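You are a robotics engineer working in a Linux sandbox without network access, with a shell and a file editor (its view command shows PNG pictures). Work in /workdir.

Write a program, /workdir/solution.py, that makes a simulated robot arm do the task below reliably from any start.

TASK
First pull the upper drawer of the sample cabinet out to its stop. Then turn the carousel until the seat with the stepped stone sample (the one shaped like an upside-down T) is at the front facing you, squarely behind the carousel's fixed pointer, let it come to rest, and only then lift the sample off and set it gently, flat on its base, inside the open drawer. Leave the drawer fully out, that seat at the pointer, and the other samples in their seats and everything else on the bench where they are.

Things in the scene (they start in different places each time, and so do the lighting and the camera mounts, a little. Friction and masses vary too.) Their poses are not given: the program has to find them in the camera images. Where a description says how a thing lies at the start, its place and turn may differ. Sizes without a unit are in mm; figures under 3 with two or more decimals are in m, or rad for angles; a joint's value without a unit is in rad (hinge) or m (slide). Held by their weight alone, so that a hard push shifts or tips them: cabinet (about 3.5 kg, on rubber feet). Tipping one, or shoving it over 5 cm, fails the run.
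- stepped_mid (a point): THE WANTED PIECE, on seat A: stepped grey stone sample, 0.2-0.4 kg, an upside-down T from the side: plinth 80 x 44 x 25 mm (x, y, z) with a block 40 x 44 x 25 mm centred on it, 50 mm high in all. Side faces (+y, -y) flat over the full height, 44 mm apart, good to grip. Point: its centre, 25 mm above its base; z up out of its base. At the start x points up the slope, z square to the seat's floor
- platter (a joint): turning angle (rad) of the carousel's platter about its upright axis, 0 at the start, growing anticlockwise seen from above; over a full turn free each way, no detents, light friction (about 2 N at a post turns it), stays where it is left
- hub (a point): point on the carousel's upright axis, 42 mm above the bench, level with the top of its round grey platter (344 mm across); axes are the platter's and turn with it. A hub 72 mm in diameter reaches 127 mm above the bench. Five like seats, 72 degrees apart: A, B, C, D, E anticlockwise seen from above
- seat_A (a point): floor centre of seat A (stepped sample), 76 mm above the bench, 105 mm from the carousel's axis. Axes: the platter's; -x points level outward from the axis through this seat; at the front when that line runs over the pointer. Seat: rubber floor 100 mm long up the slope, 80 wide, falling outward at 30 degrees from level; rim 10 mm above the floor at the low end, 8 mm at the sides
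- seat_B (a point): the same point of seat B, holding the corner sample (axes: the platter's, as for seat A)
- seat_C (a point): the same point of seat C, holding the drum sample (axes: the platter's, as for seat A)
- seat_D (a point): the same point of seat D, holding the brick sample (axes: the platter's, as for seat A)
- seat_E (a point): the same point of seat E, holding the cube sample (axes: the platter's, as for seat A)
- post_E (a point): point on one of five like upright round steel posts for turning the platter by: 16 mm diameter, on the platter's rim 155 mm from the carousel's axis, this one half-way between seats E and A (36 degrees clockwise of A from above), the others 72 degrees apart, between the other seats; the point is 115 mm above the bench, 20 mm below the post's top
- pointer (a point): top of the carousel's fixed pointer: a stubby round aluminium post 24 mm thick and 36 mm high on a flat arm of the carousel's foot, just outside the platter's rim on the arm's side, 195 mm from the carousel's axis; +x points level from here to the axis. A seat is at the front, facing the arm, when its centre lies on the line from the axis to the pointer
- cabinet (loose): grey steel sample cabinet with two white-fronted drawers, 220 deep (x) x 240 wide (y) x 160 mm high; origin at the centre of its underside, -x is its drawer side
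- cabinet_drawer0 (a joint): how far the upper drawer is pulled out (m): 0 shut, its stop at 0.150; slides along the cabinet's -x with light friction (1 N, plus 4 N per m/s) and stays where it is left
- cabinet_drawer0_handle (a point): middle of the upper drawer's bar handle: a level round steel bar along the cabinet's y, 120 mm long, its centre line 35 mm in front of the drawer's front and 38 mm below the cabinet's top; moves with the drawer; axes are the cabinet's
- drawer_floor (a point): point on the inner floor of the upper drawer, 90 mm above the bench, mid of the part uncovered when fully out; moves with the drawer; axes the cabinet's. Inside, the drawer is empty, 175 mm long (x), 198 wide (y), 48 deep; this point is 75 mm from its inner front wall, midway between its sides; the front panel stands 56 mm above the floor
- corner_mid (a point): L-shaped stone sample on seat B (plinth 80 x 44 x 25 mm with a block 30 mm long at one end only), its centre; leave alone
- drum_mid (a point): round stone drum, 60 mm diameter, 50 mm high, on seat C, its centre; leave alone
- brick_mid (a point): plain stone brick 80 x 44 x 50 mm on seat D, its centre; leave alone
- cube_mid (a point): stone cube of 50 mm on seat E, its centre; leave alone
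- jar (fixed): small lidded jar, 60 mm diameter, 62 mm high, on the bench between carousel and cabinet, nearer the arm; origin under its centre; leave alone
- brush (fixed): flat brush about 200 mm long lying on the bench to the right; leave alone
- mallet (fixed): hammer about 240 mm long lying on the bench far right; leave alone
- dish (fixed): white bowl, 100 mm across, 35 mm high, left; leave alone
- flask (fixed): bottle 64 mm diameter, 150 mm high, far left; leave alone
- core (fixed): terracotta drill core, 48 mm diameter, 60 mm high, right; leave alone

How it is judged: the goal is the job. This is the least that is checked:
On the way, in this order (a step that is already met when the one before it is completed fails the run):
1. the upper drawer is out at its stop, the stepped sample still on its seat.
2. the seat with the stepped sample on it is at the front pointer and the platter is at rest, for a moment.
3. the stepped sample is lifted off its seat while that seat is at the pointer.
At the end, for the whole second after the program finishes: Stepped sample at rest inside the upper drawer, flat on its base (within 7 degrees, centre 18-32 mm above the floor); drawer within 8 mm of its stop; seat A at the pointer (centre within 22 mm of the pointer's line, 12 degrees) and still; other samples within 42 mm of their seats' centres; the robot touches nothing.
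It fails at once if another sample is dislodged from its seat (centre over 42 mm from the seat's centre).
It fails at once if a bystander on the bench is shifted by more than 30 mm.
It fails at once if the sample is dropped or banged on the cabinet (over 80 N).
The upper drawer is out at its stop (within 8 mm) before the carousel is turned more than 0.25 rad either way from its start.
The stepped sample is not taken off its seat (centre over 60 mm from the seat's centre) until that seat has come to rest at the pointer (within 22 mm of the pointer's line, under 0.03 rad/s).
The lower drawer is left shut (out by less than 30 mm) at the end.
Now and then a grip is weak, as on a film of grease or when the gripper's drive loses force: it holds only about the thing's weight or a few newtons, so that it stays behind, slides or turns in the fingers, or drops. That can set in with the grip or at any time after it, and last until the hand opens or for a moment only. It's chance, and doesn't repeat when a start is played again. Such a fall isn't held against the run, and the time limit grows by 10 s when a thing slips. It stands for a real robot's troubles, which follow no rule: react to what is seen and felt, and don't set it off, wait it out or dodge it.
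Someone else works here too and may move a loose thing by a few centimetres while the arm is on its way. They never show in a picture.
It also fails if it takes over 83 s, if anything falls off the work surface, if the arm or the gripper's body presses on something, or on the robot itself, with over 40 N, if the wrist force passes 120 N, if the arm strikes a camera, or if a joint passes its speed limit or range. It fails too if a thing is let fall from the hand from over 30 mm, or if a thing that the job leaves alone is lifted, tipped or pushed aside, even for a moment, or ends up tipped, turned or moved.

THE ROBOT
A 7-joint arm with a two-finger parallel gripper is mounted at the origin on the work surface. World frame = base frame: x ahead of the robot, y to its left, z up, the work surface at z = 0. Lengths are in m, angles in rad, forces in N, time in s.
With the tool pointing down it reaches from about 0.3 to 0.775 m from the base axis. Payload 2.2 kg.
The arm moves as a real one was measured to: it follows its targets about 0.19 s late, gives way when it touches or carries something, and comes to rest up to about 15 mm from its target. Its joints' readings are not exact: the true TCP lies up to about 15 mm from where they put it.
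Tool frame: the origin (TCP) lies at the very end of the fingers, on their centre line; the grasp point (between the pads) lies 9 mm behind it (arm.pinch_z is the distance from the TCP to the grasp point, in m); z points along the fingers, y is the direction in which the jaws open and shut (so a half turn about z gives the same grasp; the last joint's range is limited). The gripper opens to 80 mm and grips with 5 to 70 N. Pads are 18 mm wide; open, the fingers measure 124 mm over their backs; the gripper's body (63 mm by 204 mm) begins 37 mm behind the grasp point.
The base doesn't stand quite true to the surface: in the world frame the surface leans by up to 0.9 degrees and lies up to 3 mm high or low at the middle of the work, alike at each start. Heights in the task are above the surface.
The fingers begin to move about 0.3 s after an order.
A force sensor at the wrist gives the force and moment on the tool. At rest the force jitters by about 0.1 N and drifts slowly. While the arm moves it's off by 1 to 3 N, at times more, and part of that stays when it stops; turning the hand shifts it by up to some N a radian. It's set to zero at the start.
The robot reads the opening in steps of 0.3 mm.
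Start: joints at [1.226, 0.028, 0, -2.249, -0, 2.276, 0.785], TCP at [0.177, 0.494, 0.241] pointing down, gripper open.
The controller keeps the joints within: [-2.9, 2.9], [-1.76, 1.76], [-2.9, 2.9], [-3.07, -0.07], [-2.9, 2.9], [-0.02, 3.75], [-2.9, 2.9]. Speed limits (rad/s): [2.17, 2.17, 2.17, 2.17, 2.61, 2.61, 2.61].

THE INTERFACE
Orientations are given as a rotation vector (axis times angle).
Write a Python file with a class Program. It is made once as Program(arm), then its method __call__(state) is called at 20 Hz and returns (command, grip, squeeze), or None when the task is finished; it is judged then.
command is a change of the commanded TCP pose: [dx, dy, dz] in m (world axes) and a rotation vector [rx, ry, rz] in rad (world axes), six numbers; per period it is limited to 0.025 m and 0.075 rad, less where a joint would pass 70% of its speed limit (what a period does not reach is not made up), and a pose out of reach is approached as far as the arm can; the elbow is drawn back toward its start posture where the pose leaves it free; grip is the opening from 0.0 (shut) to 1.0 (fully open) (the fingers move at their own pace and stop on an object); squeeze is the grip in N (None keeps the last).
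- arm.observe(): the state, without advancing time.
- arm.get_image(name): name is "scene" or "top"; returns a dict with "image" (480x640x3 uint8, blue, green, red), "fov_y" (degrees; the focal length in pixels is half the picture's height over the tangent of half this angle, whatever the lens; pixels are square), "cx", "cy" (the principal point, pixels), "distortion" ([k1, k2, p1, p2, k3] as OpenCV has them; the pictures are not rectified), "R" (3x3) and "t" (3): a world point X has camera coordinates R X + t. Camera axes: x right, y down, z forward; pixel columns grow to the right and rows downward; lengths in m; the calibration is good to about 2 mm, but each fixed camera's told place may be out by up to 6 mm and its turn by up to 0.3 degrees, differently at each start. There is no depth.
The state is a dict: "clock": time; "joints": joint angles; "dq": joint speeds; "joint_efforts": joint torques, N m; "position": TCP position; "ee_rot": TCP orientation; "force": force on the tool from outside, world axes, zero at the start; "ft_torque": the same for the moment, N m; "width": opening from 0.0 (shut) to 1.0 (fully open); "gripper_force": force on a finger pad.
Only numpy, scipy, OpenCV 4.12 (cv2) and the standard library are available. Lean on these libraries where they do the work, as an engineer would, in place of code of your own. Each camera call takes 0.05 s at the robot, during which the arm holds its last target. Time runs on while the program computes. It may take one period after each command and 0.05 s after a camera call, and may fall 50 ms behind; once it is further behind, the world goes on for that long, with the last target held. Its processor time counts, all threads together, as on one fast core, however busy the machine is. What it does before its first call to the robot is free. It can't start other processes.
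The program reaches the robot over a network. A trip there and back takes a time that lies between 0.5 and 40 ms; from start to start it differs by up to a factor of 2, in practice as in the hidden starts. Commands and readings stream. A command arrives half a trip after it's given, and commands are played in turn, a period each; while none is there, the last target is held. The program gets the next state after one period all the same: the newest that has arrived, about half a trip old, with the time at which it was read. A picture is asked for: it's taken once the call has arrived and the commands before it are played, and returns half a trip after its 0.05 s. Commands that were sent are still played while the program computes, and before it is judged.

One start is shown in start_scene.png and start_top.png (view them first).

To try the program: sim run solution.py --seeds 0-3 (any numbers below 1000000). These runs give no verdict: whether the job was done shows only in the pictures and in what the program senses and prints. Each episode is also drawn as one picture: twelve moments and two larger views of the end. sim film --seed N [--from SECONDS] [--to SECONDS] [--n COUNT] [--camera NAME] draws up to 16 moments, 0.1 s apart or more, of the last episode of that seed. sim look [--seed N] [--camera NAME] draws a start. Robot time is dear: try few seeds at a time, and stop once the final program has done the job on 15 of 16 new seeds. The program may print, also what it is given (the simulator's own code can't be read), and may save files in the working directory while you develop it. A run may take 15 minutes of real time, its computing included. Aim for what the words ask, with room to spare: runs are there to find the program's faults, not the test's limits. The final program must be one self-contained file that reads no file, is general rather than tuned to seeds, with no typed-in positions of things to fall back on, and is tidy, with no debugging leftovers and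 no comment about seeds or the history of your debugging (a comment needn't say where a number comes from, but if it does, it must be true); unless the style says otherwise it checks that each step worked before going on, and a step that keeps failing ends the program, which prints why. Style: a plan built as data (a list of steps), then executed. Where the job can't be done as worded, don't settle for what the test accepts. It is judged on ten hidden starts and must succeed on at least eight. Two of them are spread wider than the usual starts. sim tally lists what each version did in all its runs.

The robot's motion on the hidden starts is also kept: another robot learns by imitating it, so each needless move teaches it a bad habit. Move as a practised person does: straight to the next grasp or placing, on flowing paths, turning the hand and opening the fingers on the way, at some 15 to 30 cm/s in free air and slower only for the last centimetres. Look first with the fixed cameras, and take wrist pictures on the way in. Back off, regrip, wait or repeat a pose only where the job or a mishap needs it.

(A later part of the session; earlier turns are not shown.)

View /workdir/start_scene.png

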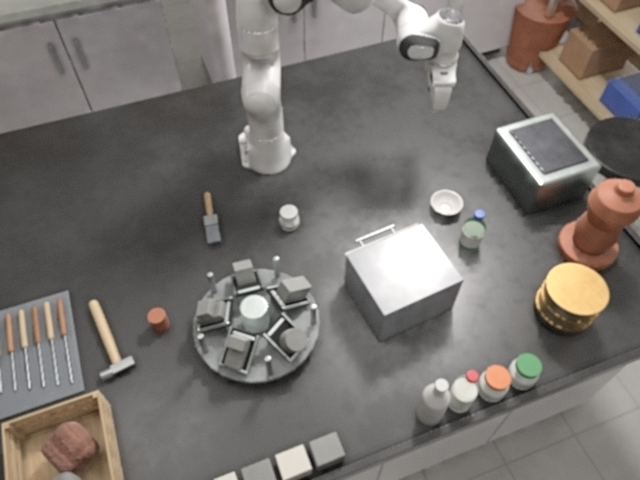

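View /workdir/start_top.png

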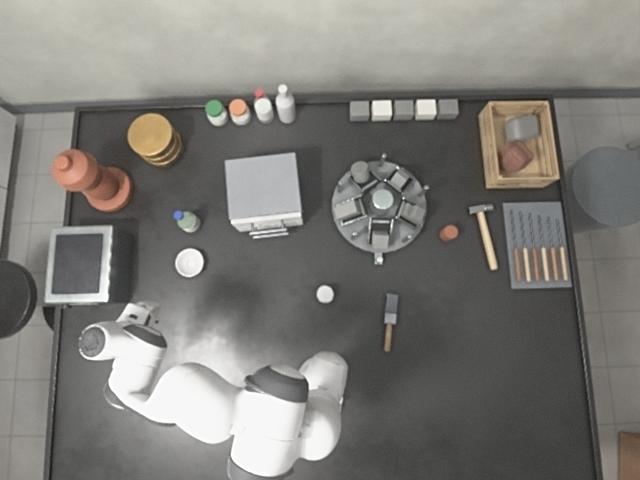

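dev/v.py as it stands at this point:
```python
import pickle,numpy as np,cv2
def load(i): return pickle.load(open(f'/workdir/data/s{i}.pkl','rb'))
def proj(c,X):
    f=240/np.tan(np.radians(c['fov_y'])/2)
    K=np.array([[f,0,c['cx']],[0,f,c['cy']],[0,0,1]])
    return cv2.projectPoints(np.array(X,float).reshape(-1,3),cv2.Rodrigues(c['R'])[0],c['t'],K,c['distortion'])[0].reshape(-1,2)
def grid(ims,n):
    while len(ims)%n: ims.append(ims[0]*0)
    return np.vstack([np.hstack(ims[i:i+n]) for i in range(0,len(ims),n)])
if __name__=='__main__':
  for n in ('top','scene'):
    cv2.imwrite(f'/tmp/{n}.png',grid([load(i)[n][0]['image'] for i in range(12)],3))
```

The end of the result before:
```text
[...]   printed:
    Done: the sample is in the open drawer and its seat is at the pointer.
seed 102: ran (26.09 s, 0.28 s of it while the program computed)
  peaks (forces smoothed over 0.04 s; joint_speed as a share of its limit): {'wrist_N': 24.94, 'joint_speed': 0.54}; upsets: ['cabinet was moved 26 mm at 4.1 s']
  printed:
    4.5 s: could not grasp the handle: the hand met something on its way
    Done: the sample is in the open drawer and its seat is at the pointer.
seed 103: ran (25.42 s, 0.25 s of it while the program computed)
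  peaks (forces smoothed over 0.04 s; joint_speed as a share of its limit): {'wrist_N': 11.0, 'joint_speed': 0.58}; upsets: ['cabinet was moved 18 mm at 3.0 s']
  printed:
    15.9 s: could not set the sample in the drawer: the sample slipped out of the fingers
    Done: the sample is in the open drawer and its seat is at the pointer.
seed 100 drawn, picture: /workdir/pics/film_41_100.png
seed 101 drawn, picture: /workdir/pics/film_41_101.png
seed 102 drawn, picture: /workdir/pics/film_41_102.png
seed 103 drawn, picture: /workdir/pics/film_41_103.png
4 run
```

```bash
cd /workdir; f=$(sim film --seed 103 --from 14.2 --to 20.2 --n 16 --camera scene | grep -o '/workdir.*png'); cp $f /tmp/a.png; echo $f
```

View /tmp/a.png

```text
/workdir/pics/part_0_103.png
```

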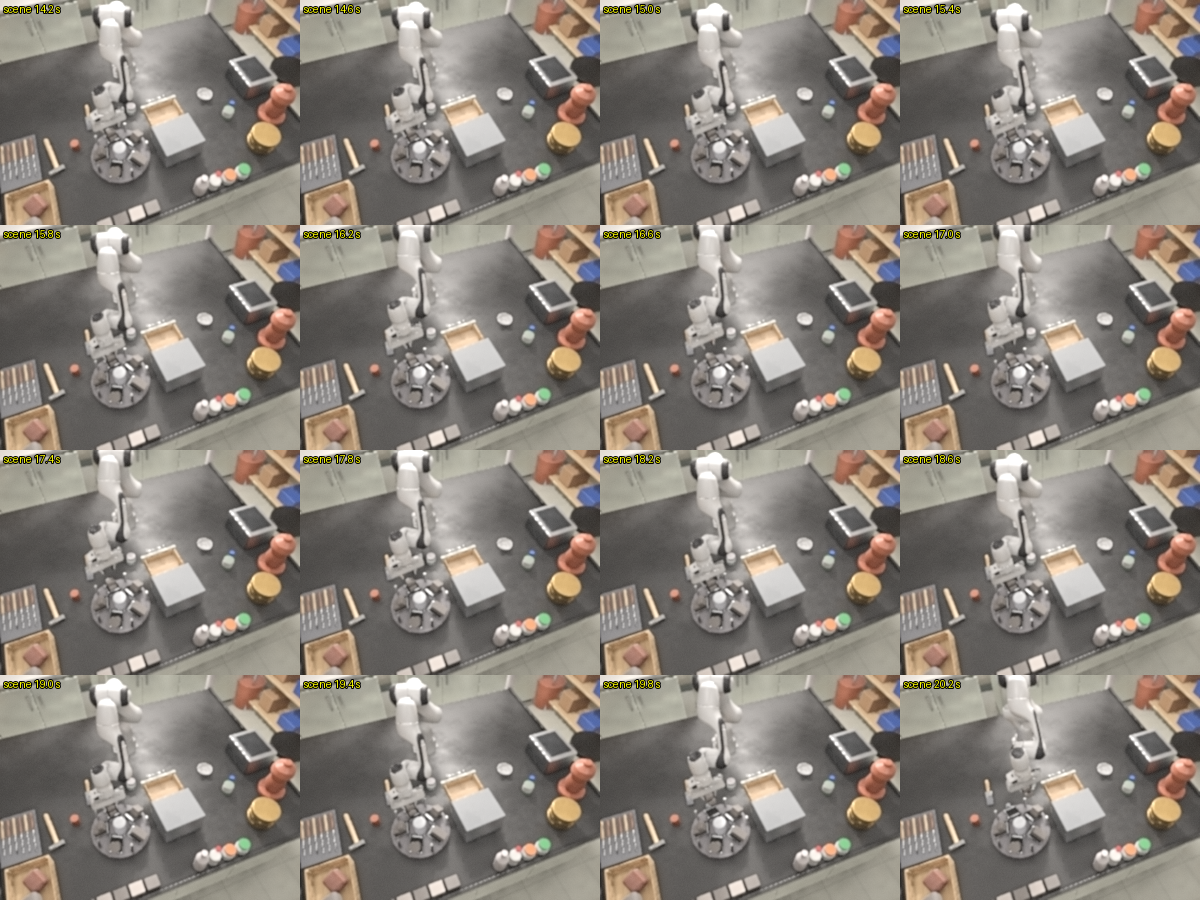

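```bash
cd /workdir; sim run solution.py --seeds 104-109 | grep -v "printed:\|drawn" | tee /tmp/o; if [ $(grep -c Done /tmp/o) -ge 5 ]; then sim run solution.py --seeds 110-115 | grep -v "printed:\|drawn"; fi
python3 - <<'E'
import cv2,glob,numpy as np
ims=[]
for s in range(100,116):
    f=glob.glob(f'pics/film_*_{s}.png')
    im=cv2.imread(f[0])[675:] if f else np.zeros((450,1200,3),np.uint8)
    a=cv2.resize(np.hstack([im[90:330,140:440],im[160:400,730:1070]]),None,fx=1.5,fy=1.5,interpolation=cv2.INTER_CUBIC);cv2.putText(a,str(s),(5,25),0,.9,(0,255,255),2);ims.append(a)
for n,k in(('a',0),('b',8)): cv2.imwrite(f'/tmp/{n}.png',np.vstack([np.hstack(ims[k+i:k+i+2]) for i in range(0,8,2)]))
E
```

View /tmp/a.png

View /tmp/b.png

```text
seed 104: ran (22.68 s, 0.25 s of it while the program computed)
  peaks (forces smoothed over 0.04 s; joint_speed as a share of its limit): {'wrist_N': 11.43, 'joint_speed': 0.57}
    Done: the sample is in the open drawer and its seat is at the pointer.
seed 105: ran (24.89 s, 0.27 s of it while the program computed)
  peaks (forces smoothed over 0.04 s; joint_speed as a share of its limit): {'wrist_N': 13.32, 'joint_speed': 0.59}; upsets: ['cabinet was moved 29 mm at 4.4 s']
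    5.1 s: could not grasp the handle: the cabinet has moved
    Done: the sample is in the open drawer and its seat is at the pointer.
seed 106: ran (23.16 s, 0.32 s of it while the program computed)
  peaks (forces smoothed over 0.04 s; joint_speed as a share of its limit): {'wrist_N': 12.54, 'joint_speed': 0.57}
    Done: the sample is in the open drawer and its seat is at the pointer.
seed 107: ran (22.3 s, 0.26 s of it while the program computed)
  peaks (forces smoothed over 0.04 s; joint_speed as a share of its limit): {'wrist_N': 7.37, 'joint_speed': 0.61}
    Done: the sample is in the open drawer and its seat is at the pointer.
seed 108: ran (27.15 s, 0.26 s of it while the program computed)
  peaks (forces smoothed over 0.04 s; joint_speed as a share of its limit): {'wrist_N': 8.91, 'joint_speed': 0.61}; upsets: ['cabinet was moved 27 mm at 4.2 s']
    17.3 s: could not set the sample in the drawer: the sample slipped out of the fingers
    Done: the sample is in the open drawer and its seat is at the pointer.
seed 109: ran (23.47 s, 0.27 s of it while the program computed)
  peaks (forces smoothed over 0.04 s; joint_speed as a share of its limit): {'wrist_N': 13.03, 'joint_speed': 0.64}
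    Done: the sample is in the open drawer and its seat is at the pointer.
6 run
seed 110: ran (21.62 s, 0.34 s of it while the program computed)
  peaks (forces smoothed over 0.04 s; joint_speed as a share of its limit): {'wrist_N': 11.68, 'joint_speed': 0.61}
    Done: the sample is in the open drawer and its seat is at the pointer.
seed 111: ran (22.75 s, 0.32 s of it while the program computed)
  peaks (forces smoothed over 0.04 s; joint_speed as a share of its limit): {'wrist_N': 8.84, 'joint_speed': 0.62}
    Done: the sample is in the open drawer and its seat is at the pointer.
seed 112: ran (22.43 s, 0.33 s of it while the program computed)
  peaks (forces smoothed over 0.04 s; joint_speed as a share of its limit): {'wrist_N': 12.57, 'joint_speed': 0.55}
    Done: the sample is in the open drawer and its seat is at the pointer.
seed 113: ran (22.04 s, 0.32 s of it while the program computed)
  peaks (forces smoothed over 0.04 s; joint_speed as a share of its limit): {'wrist_N': 10.05, 'joint_speed': 0.57}
    Done: the sample is in the open drawer and its seat is at the pointer.
seed 114: ran (22.43 s, 0.33 s of it while the program computed)
  peaks (forces smoothed over 0.04 s; joint_speed as a share of its limit): {'wrist_N': 12.37, 'joint_speed': 0.67}
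    Done: the sample is in the open drawer and its seat is at the pointer.
seed 115: ran (22.71 s, 0.28 s of it while the program computed)
  peaks (forces smoothed over 0.04 s; joint_speed as a share of its limit): {'wrist_N': 7.34, 'joint_speed': 0.66}
    Done: the sample is in the open drawer and its seat is at the pointer.
6 run
```

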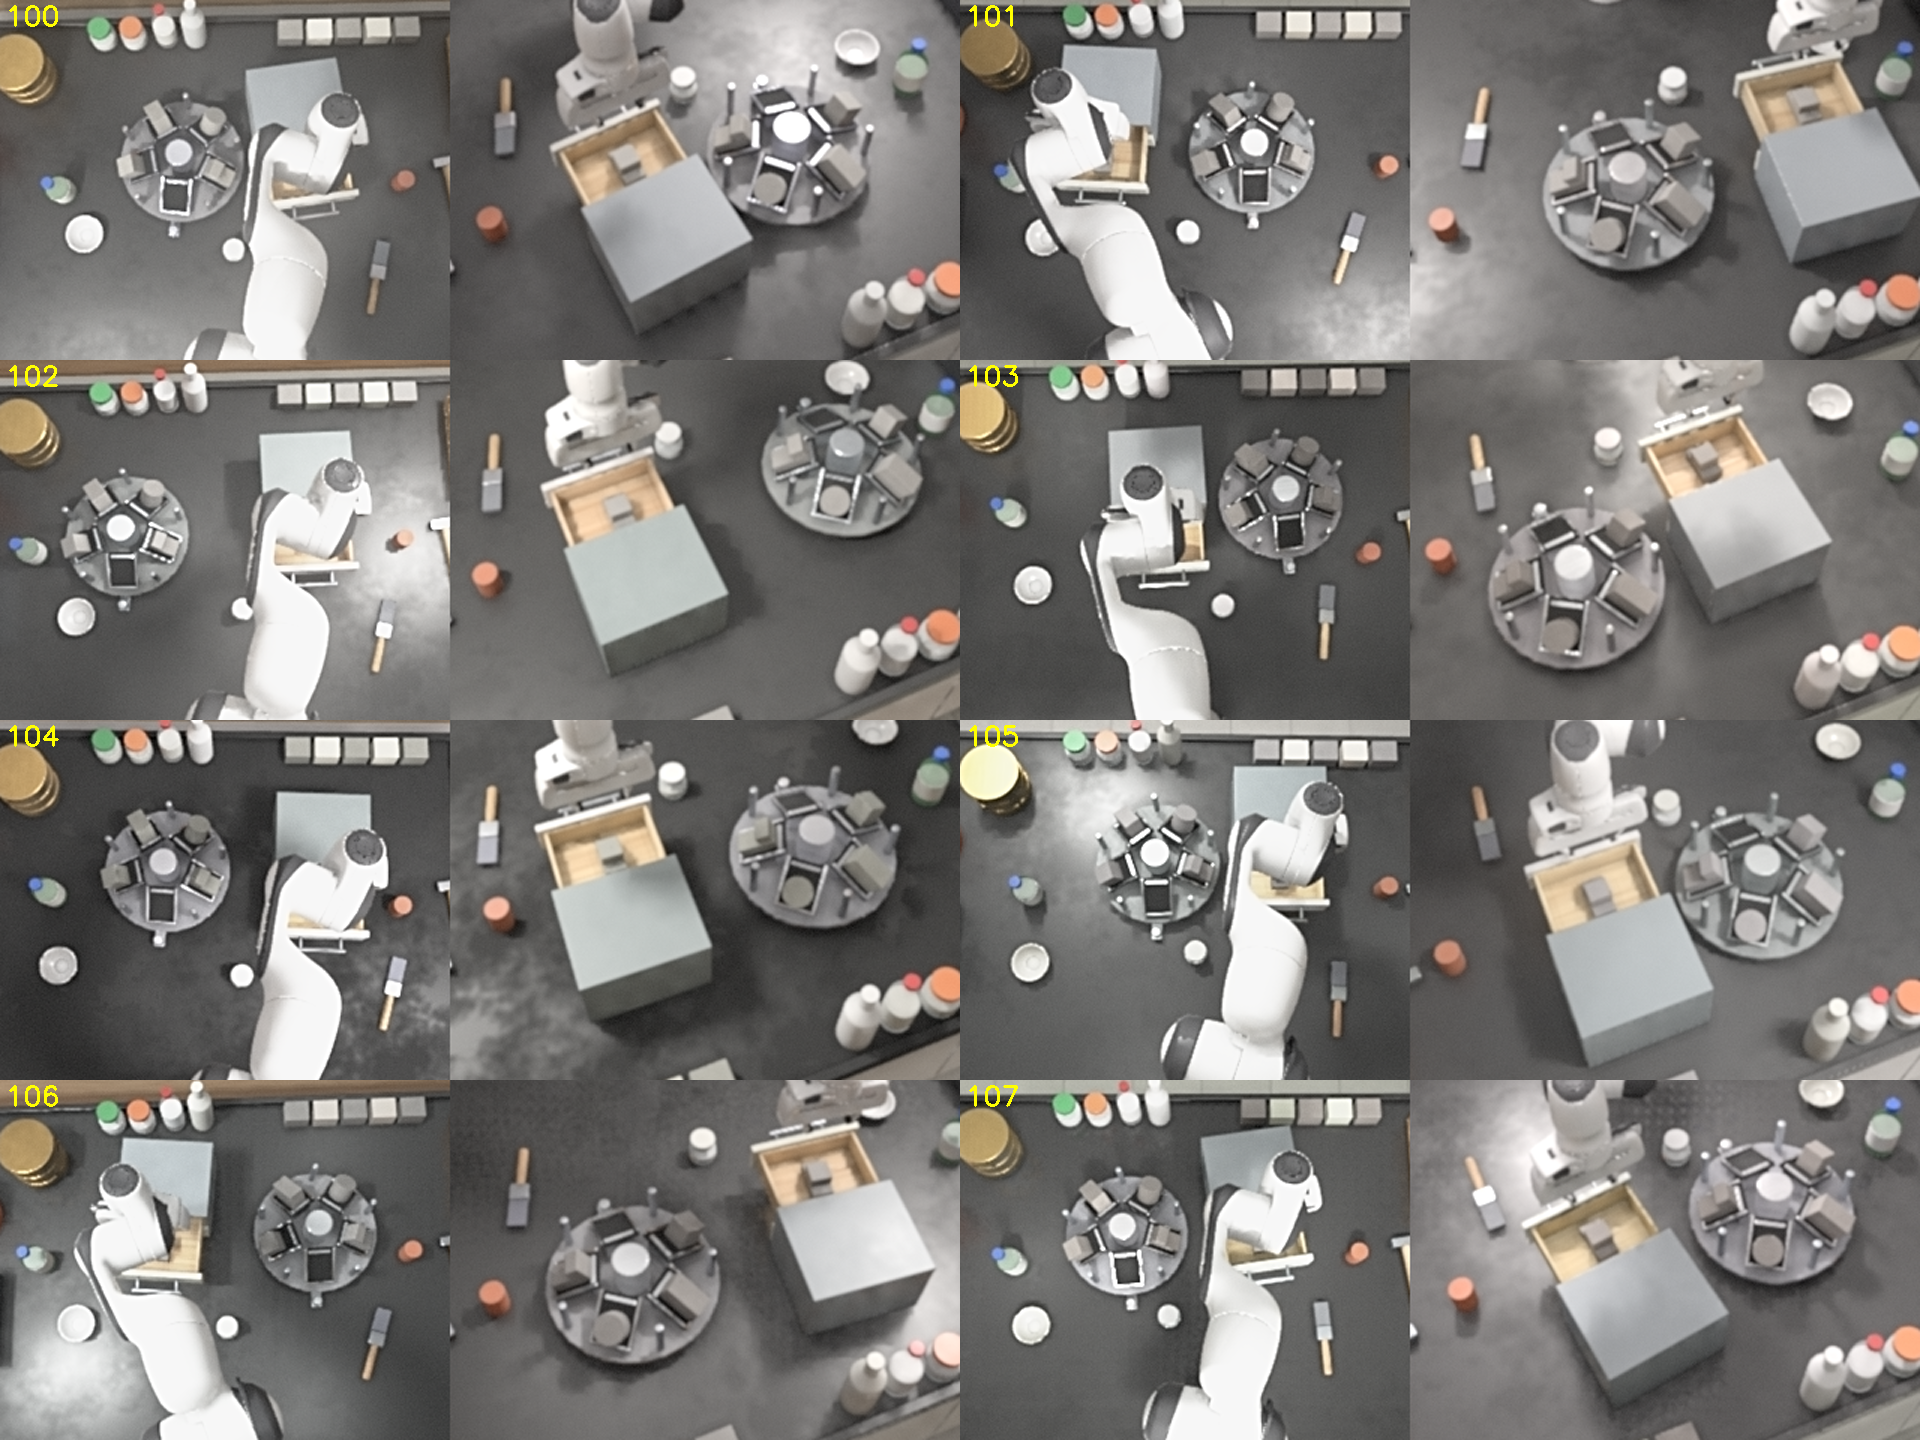

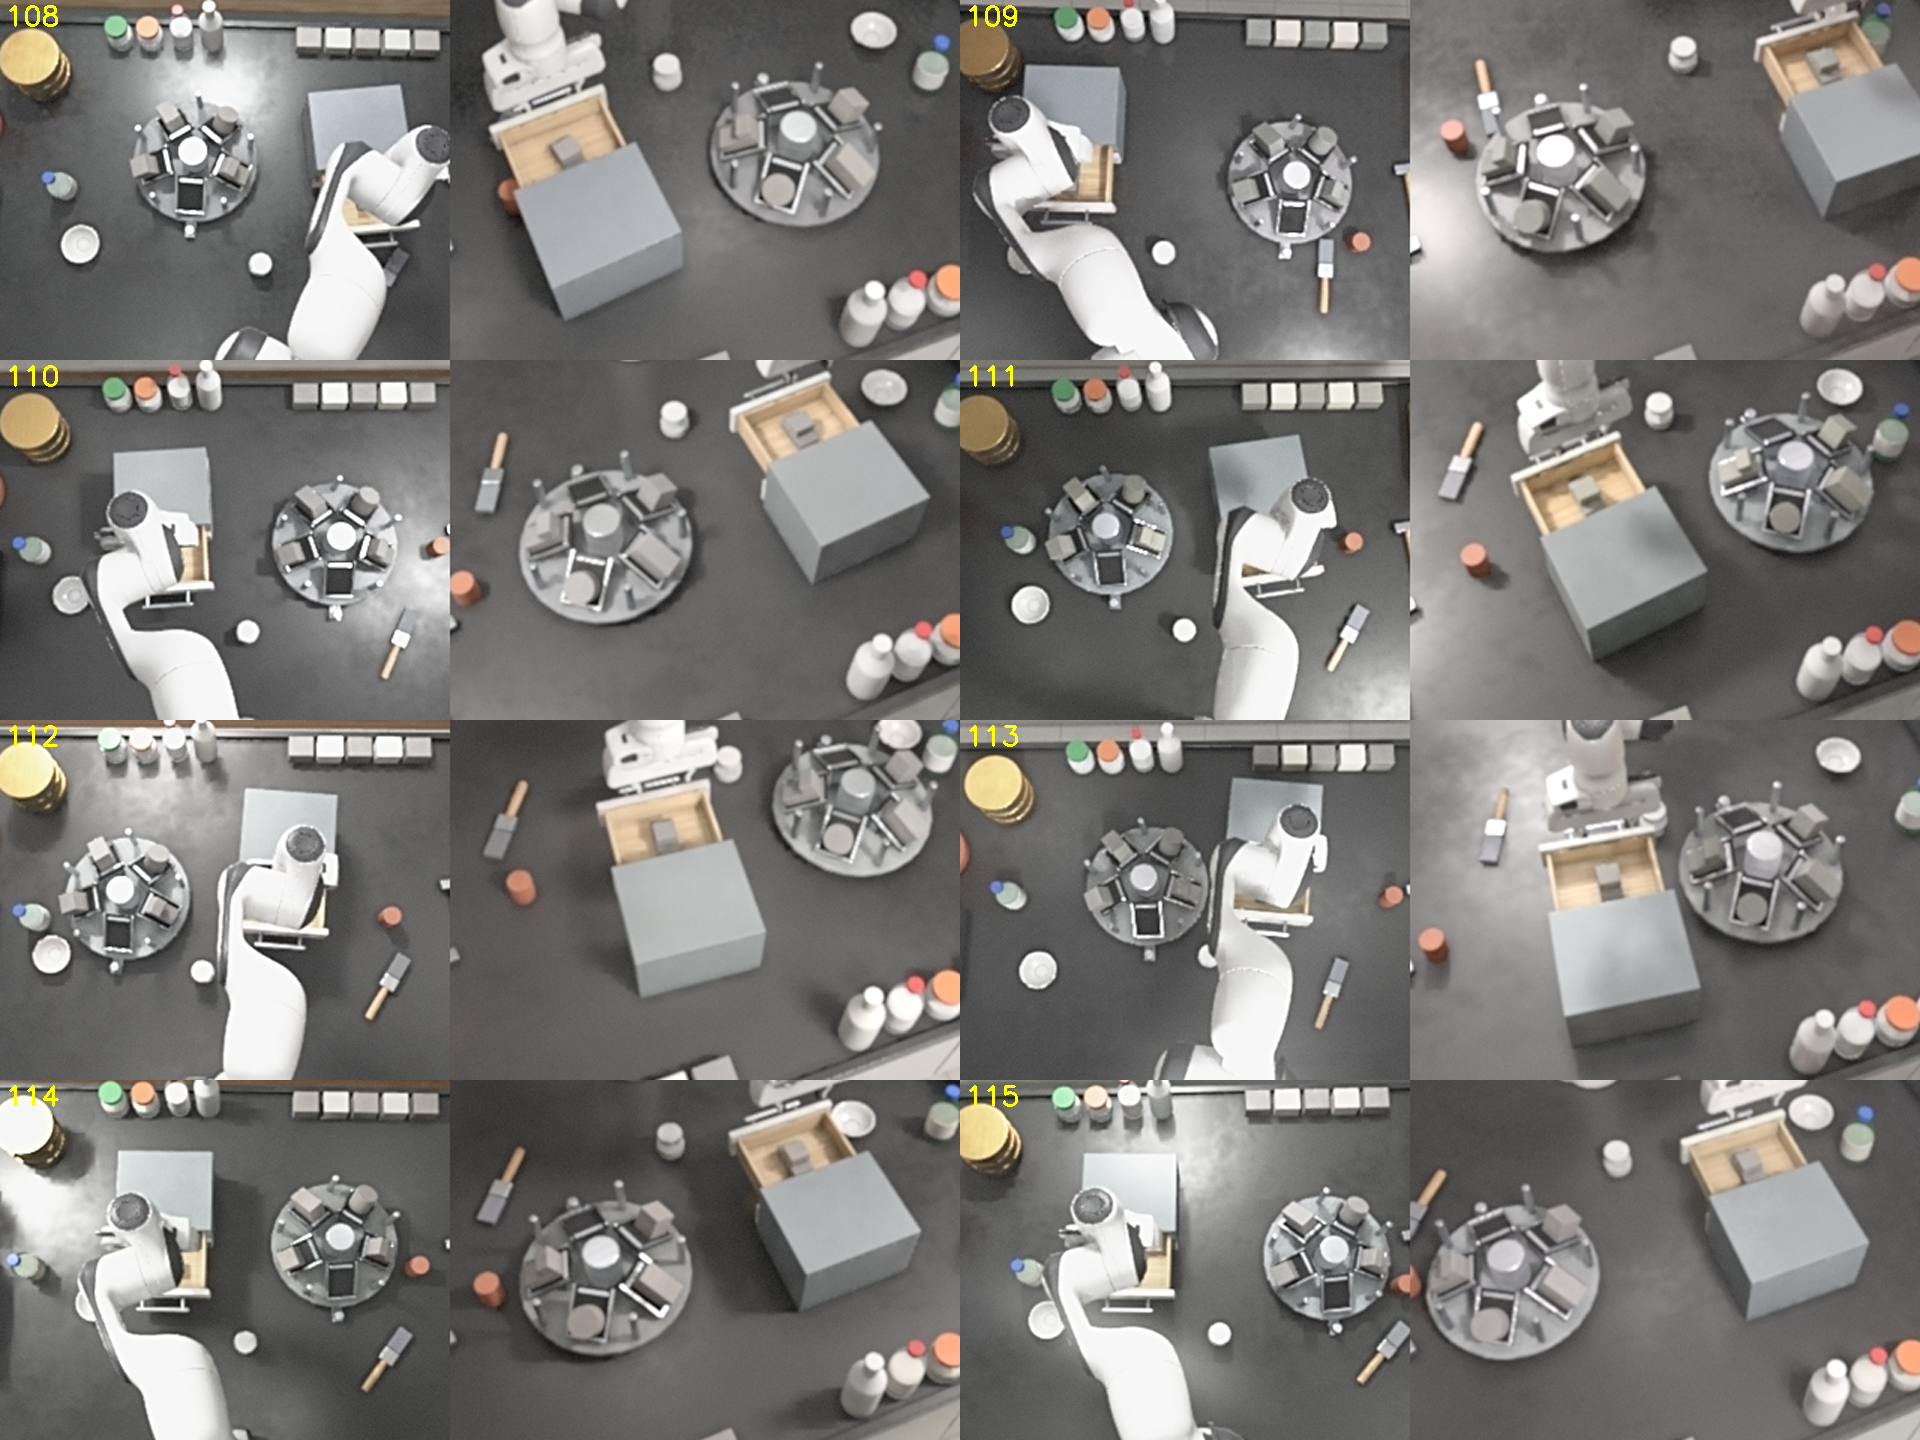

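```bash
cd /workdir; cp $(sim film --seed 108 --from 16.6 --to 21.4 --n 12 --camera scene | grep -o '/workdir.*png') /tmp/a.png; sim tally | tail -30; grep -n "open(\|pickle\|seed" solution.py
```

View /tmp/a.png

```text
version 1, dev/cap.py: 2 runs, on seeds 0-1; peak wrist force 0 N, highest fall 0 mm
version 2, dev/cap.py: 10 runs, on seeds 2-11; peak wrist force 0 N, highest fall 0 mm
version 3, dev/exp1.py: 2 runs, on seeds 2-3; peak wrist force 2 N, highest fall 0 mm
version 4, dev/logged.py: 1 runs, on seeds 3; peak wrist force 12 N, highest fall 0 mm
version 5, dev/logged.py: 4 runs, on seeds 8-11; peak wrist force 0 N, highest fall 0 mm
version 6, dev/logged.py: 4 runs, on seeds 8-11; peak wrist force 46 N, highest fall 0 mm
version 7, dev/logged.py: 6 runs, on seeds 9,11-15; peak wrist force 28 N, highest fall 0 mm
version 8, dev/logged.py: 4 runs, on seeds 0-3; peak wrist force 30 N, highest fall 122 mm
version 9, dev/logged.py: 4 runs, on seeds 4-7; peak wrist force 11 N, highest fall 0 mm
version 10, solution.py as it stands: 16 runs, on seeds 100-115; peak wrist force 25 N, highest fall 1 mm
```

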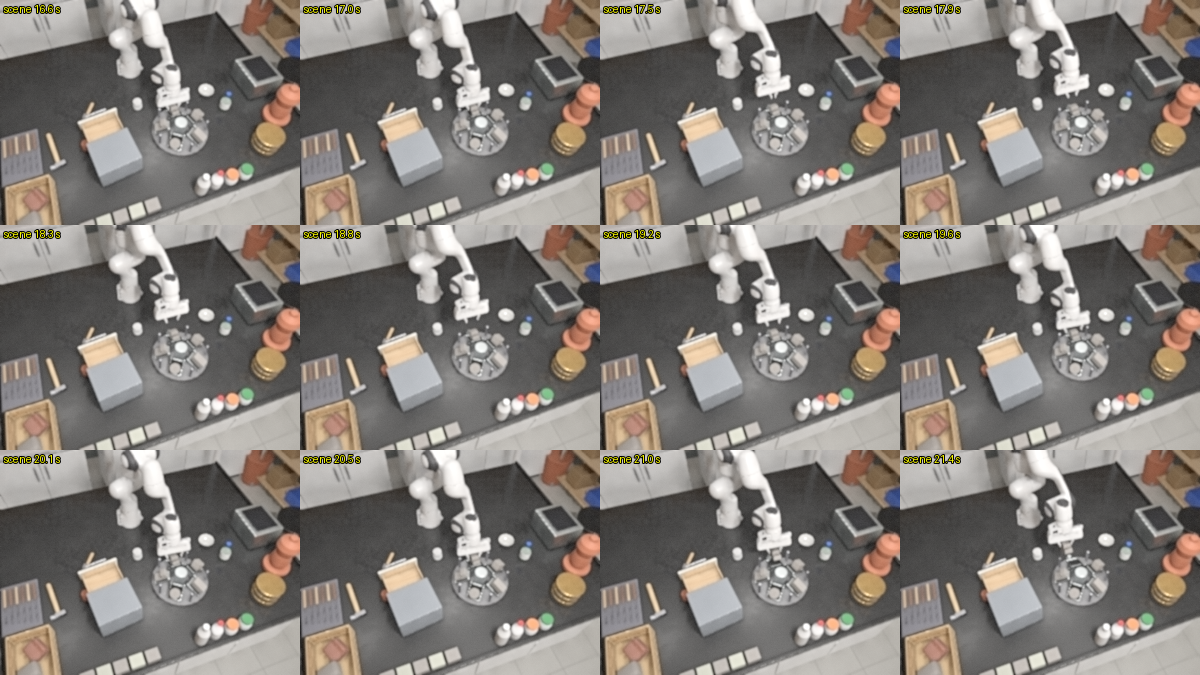

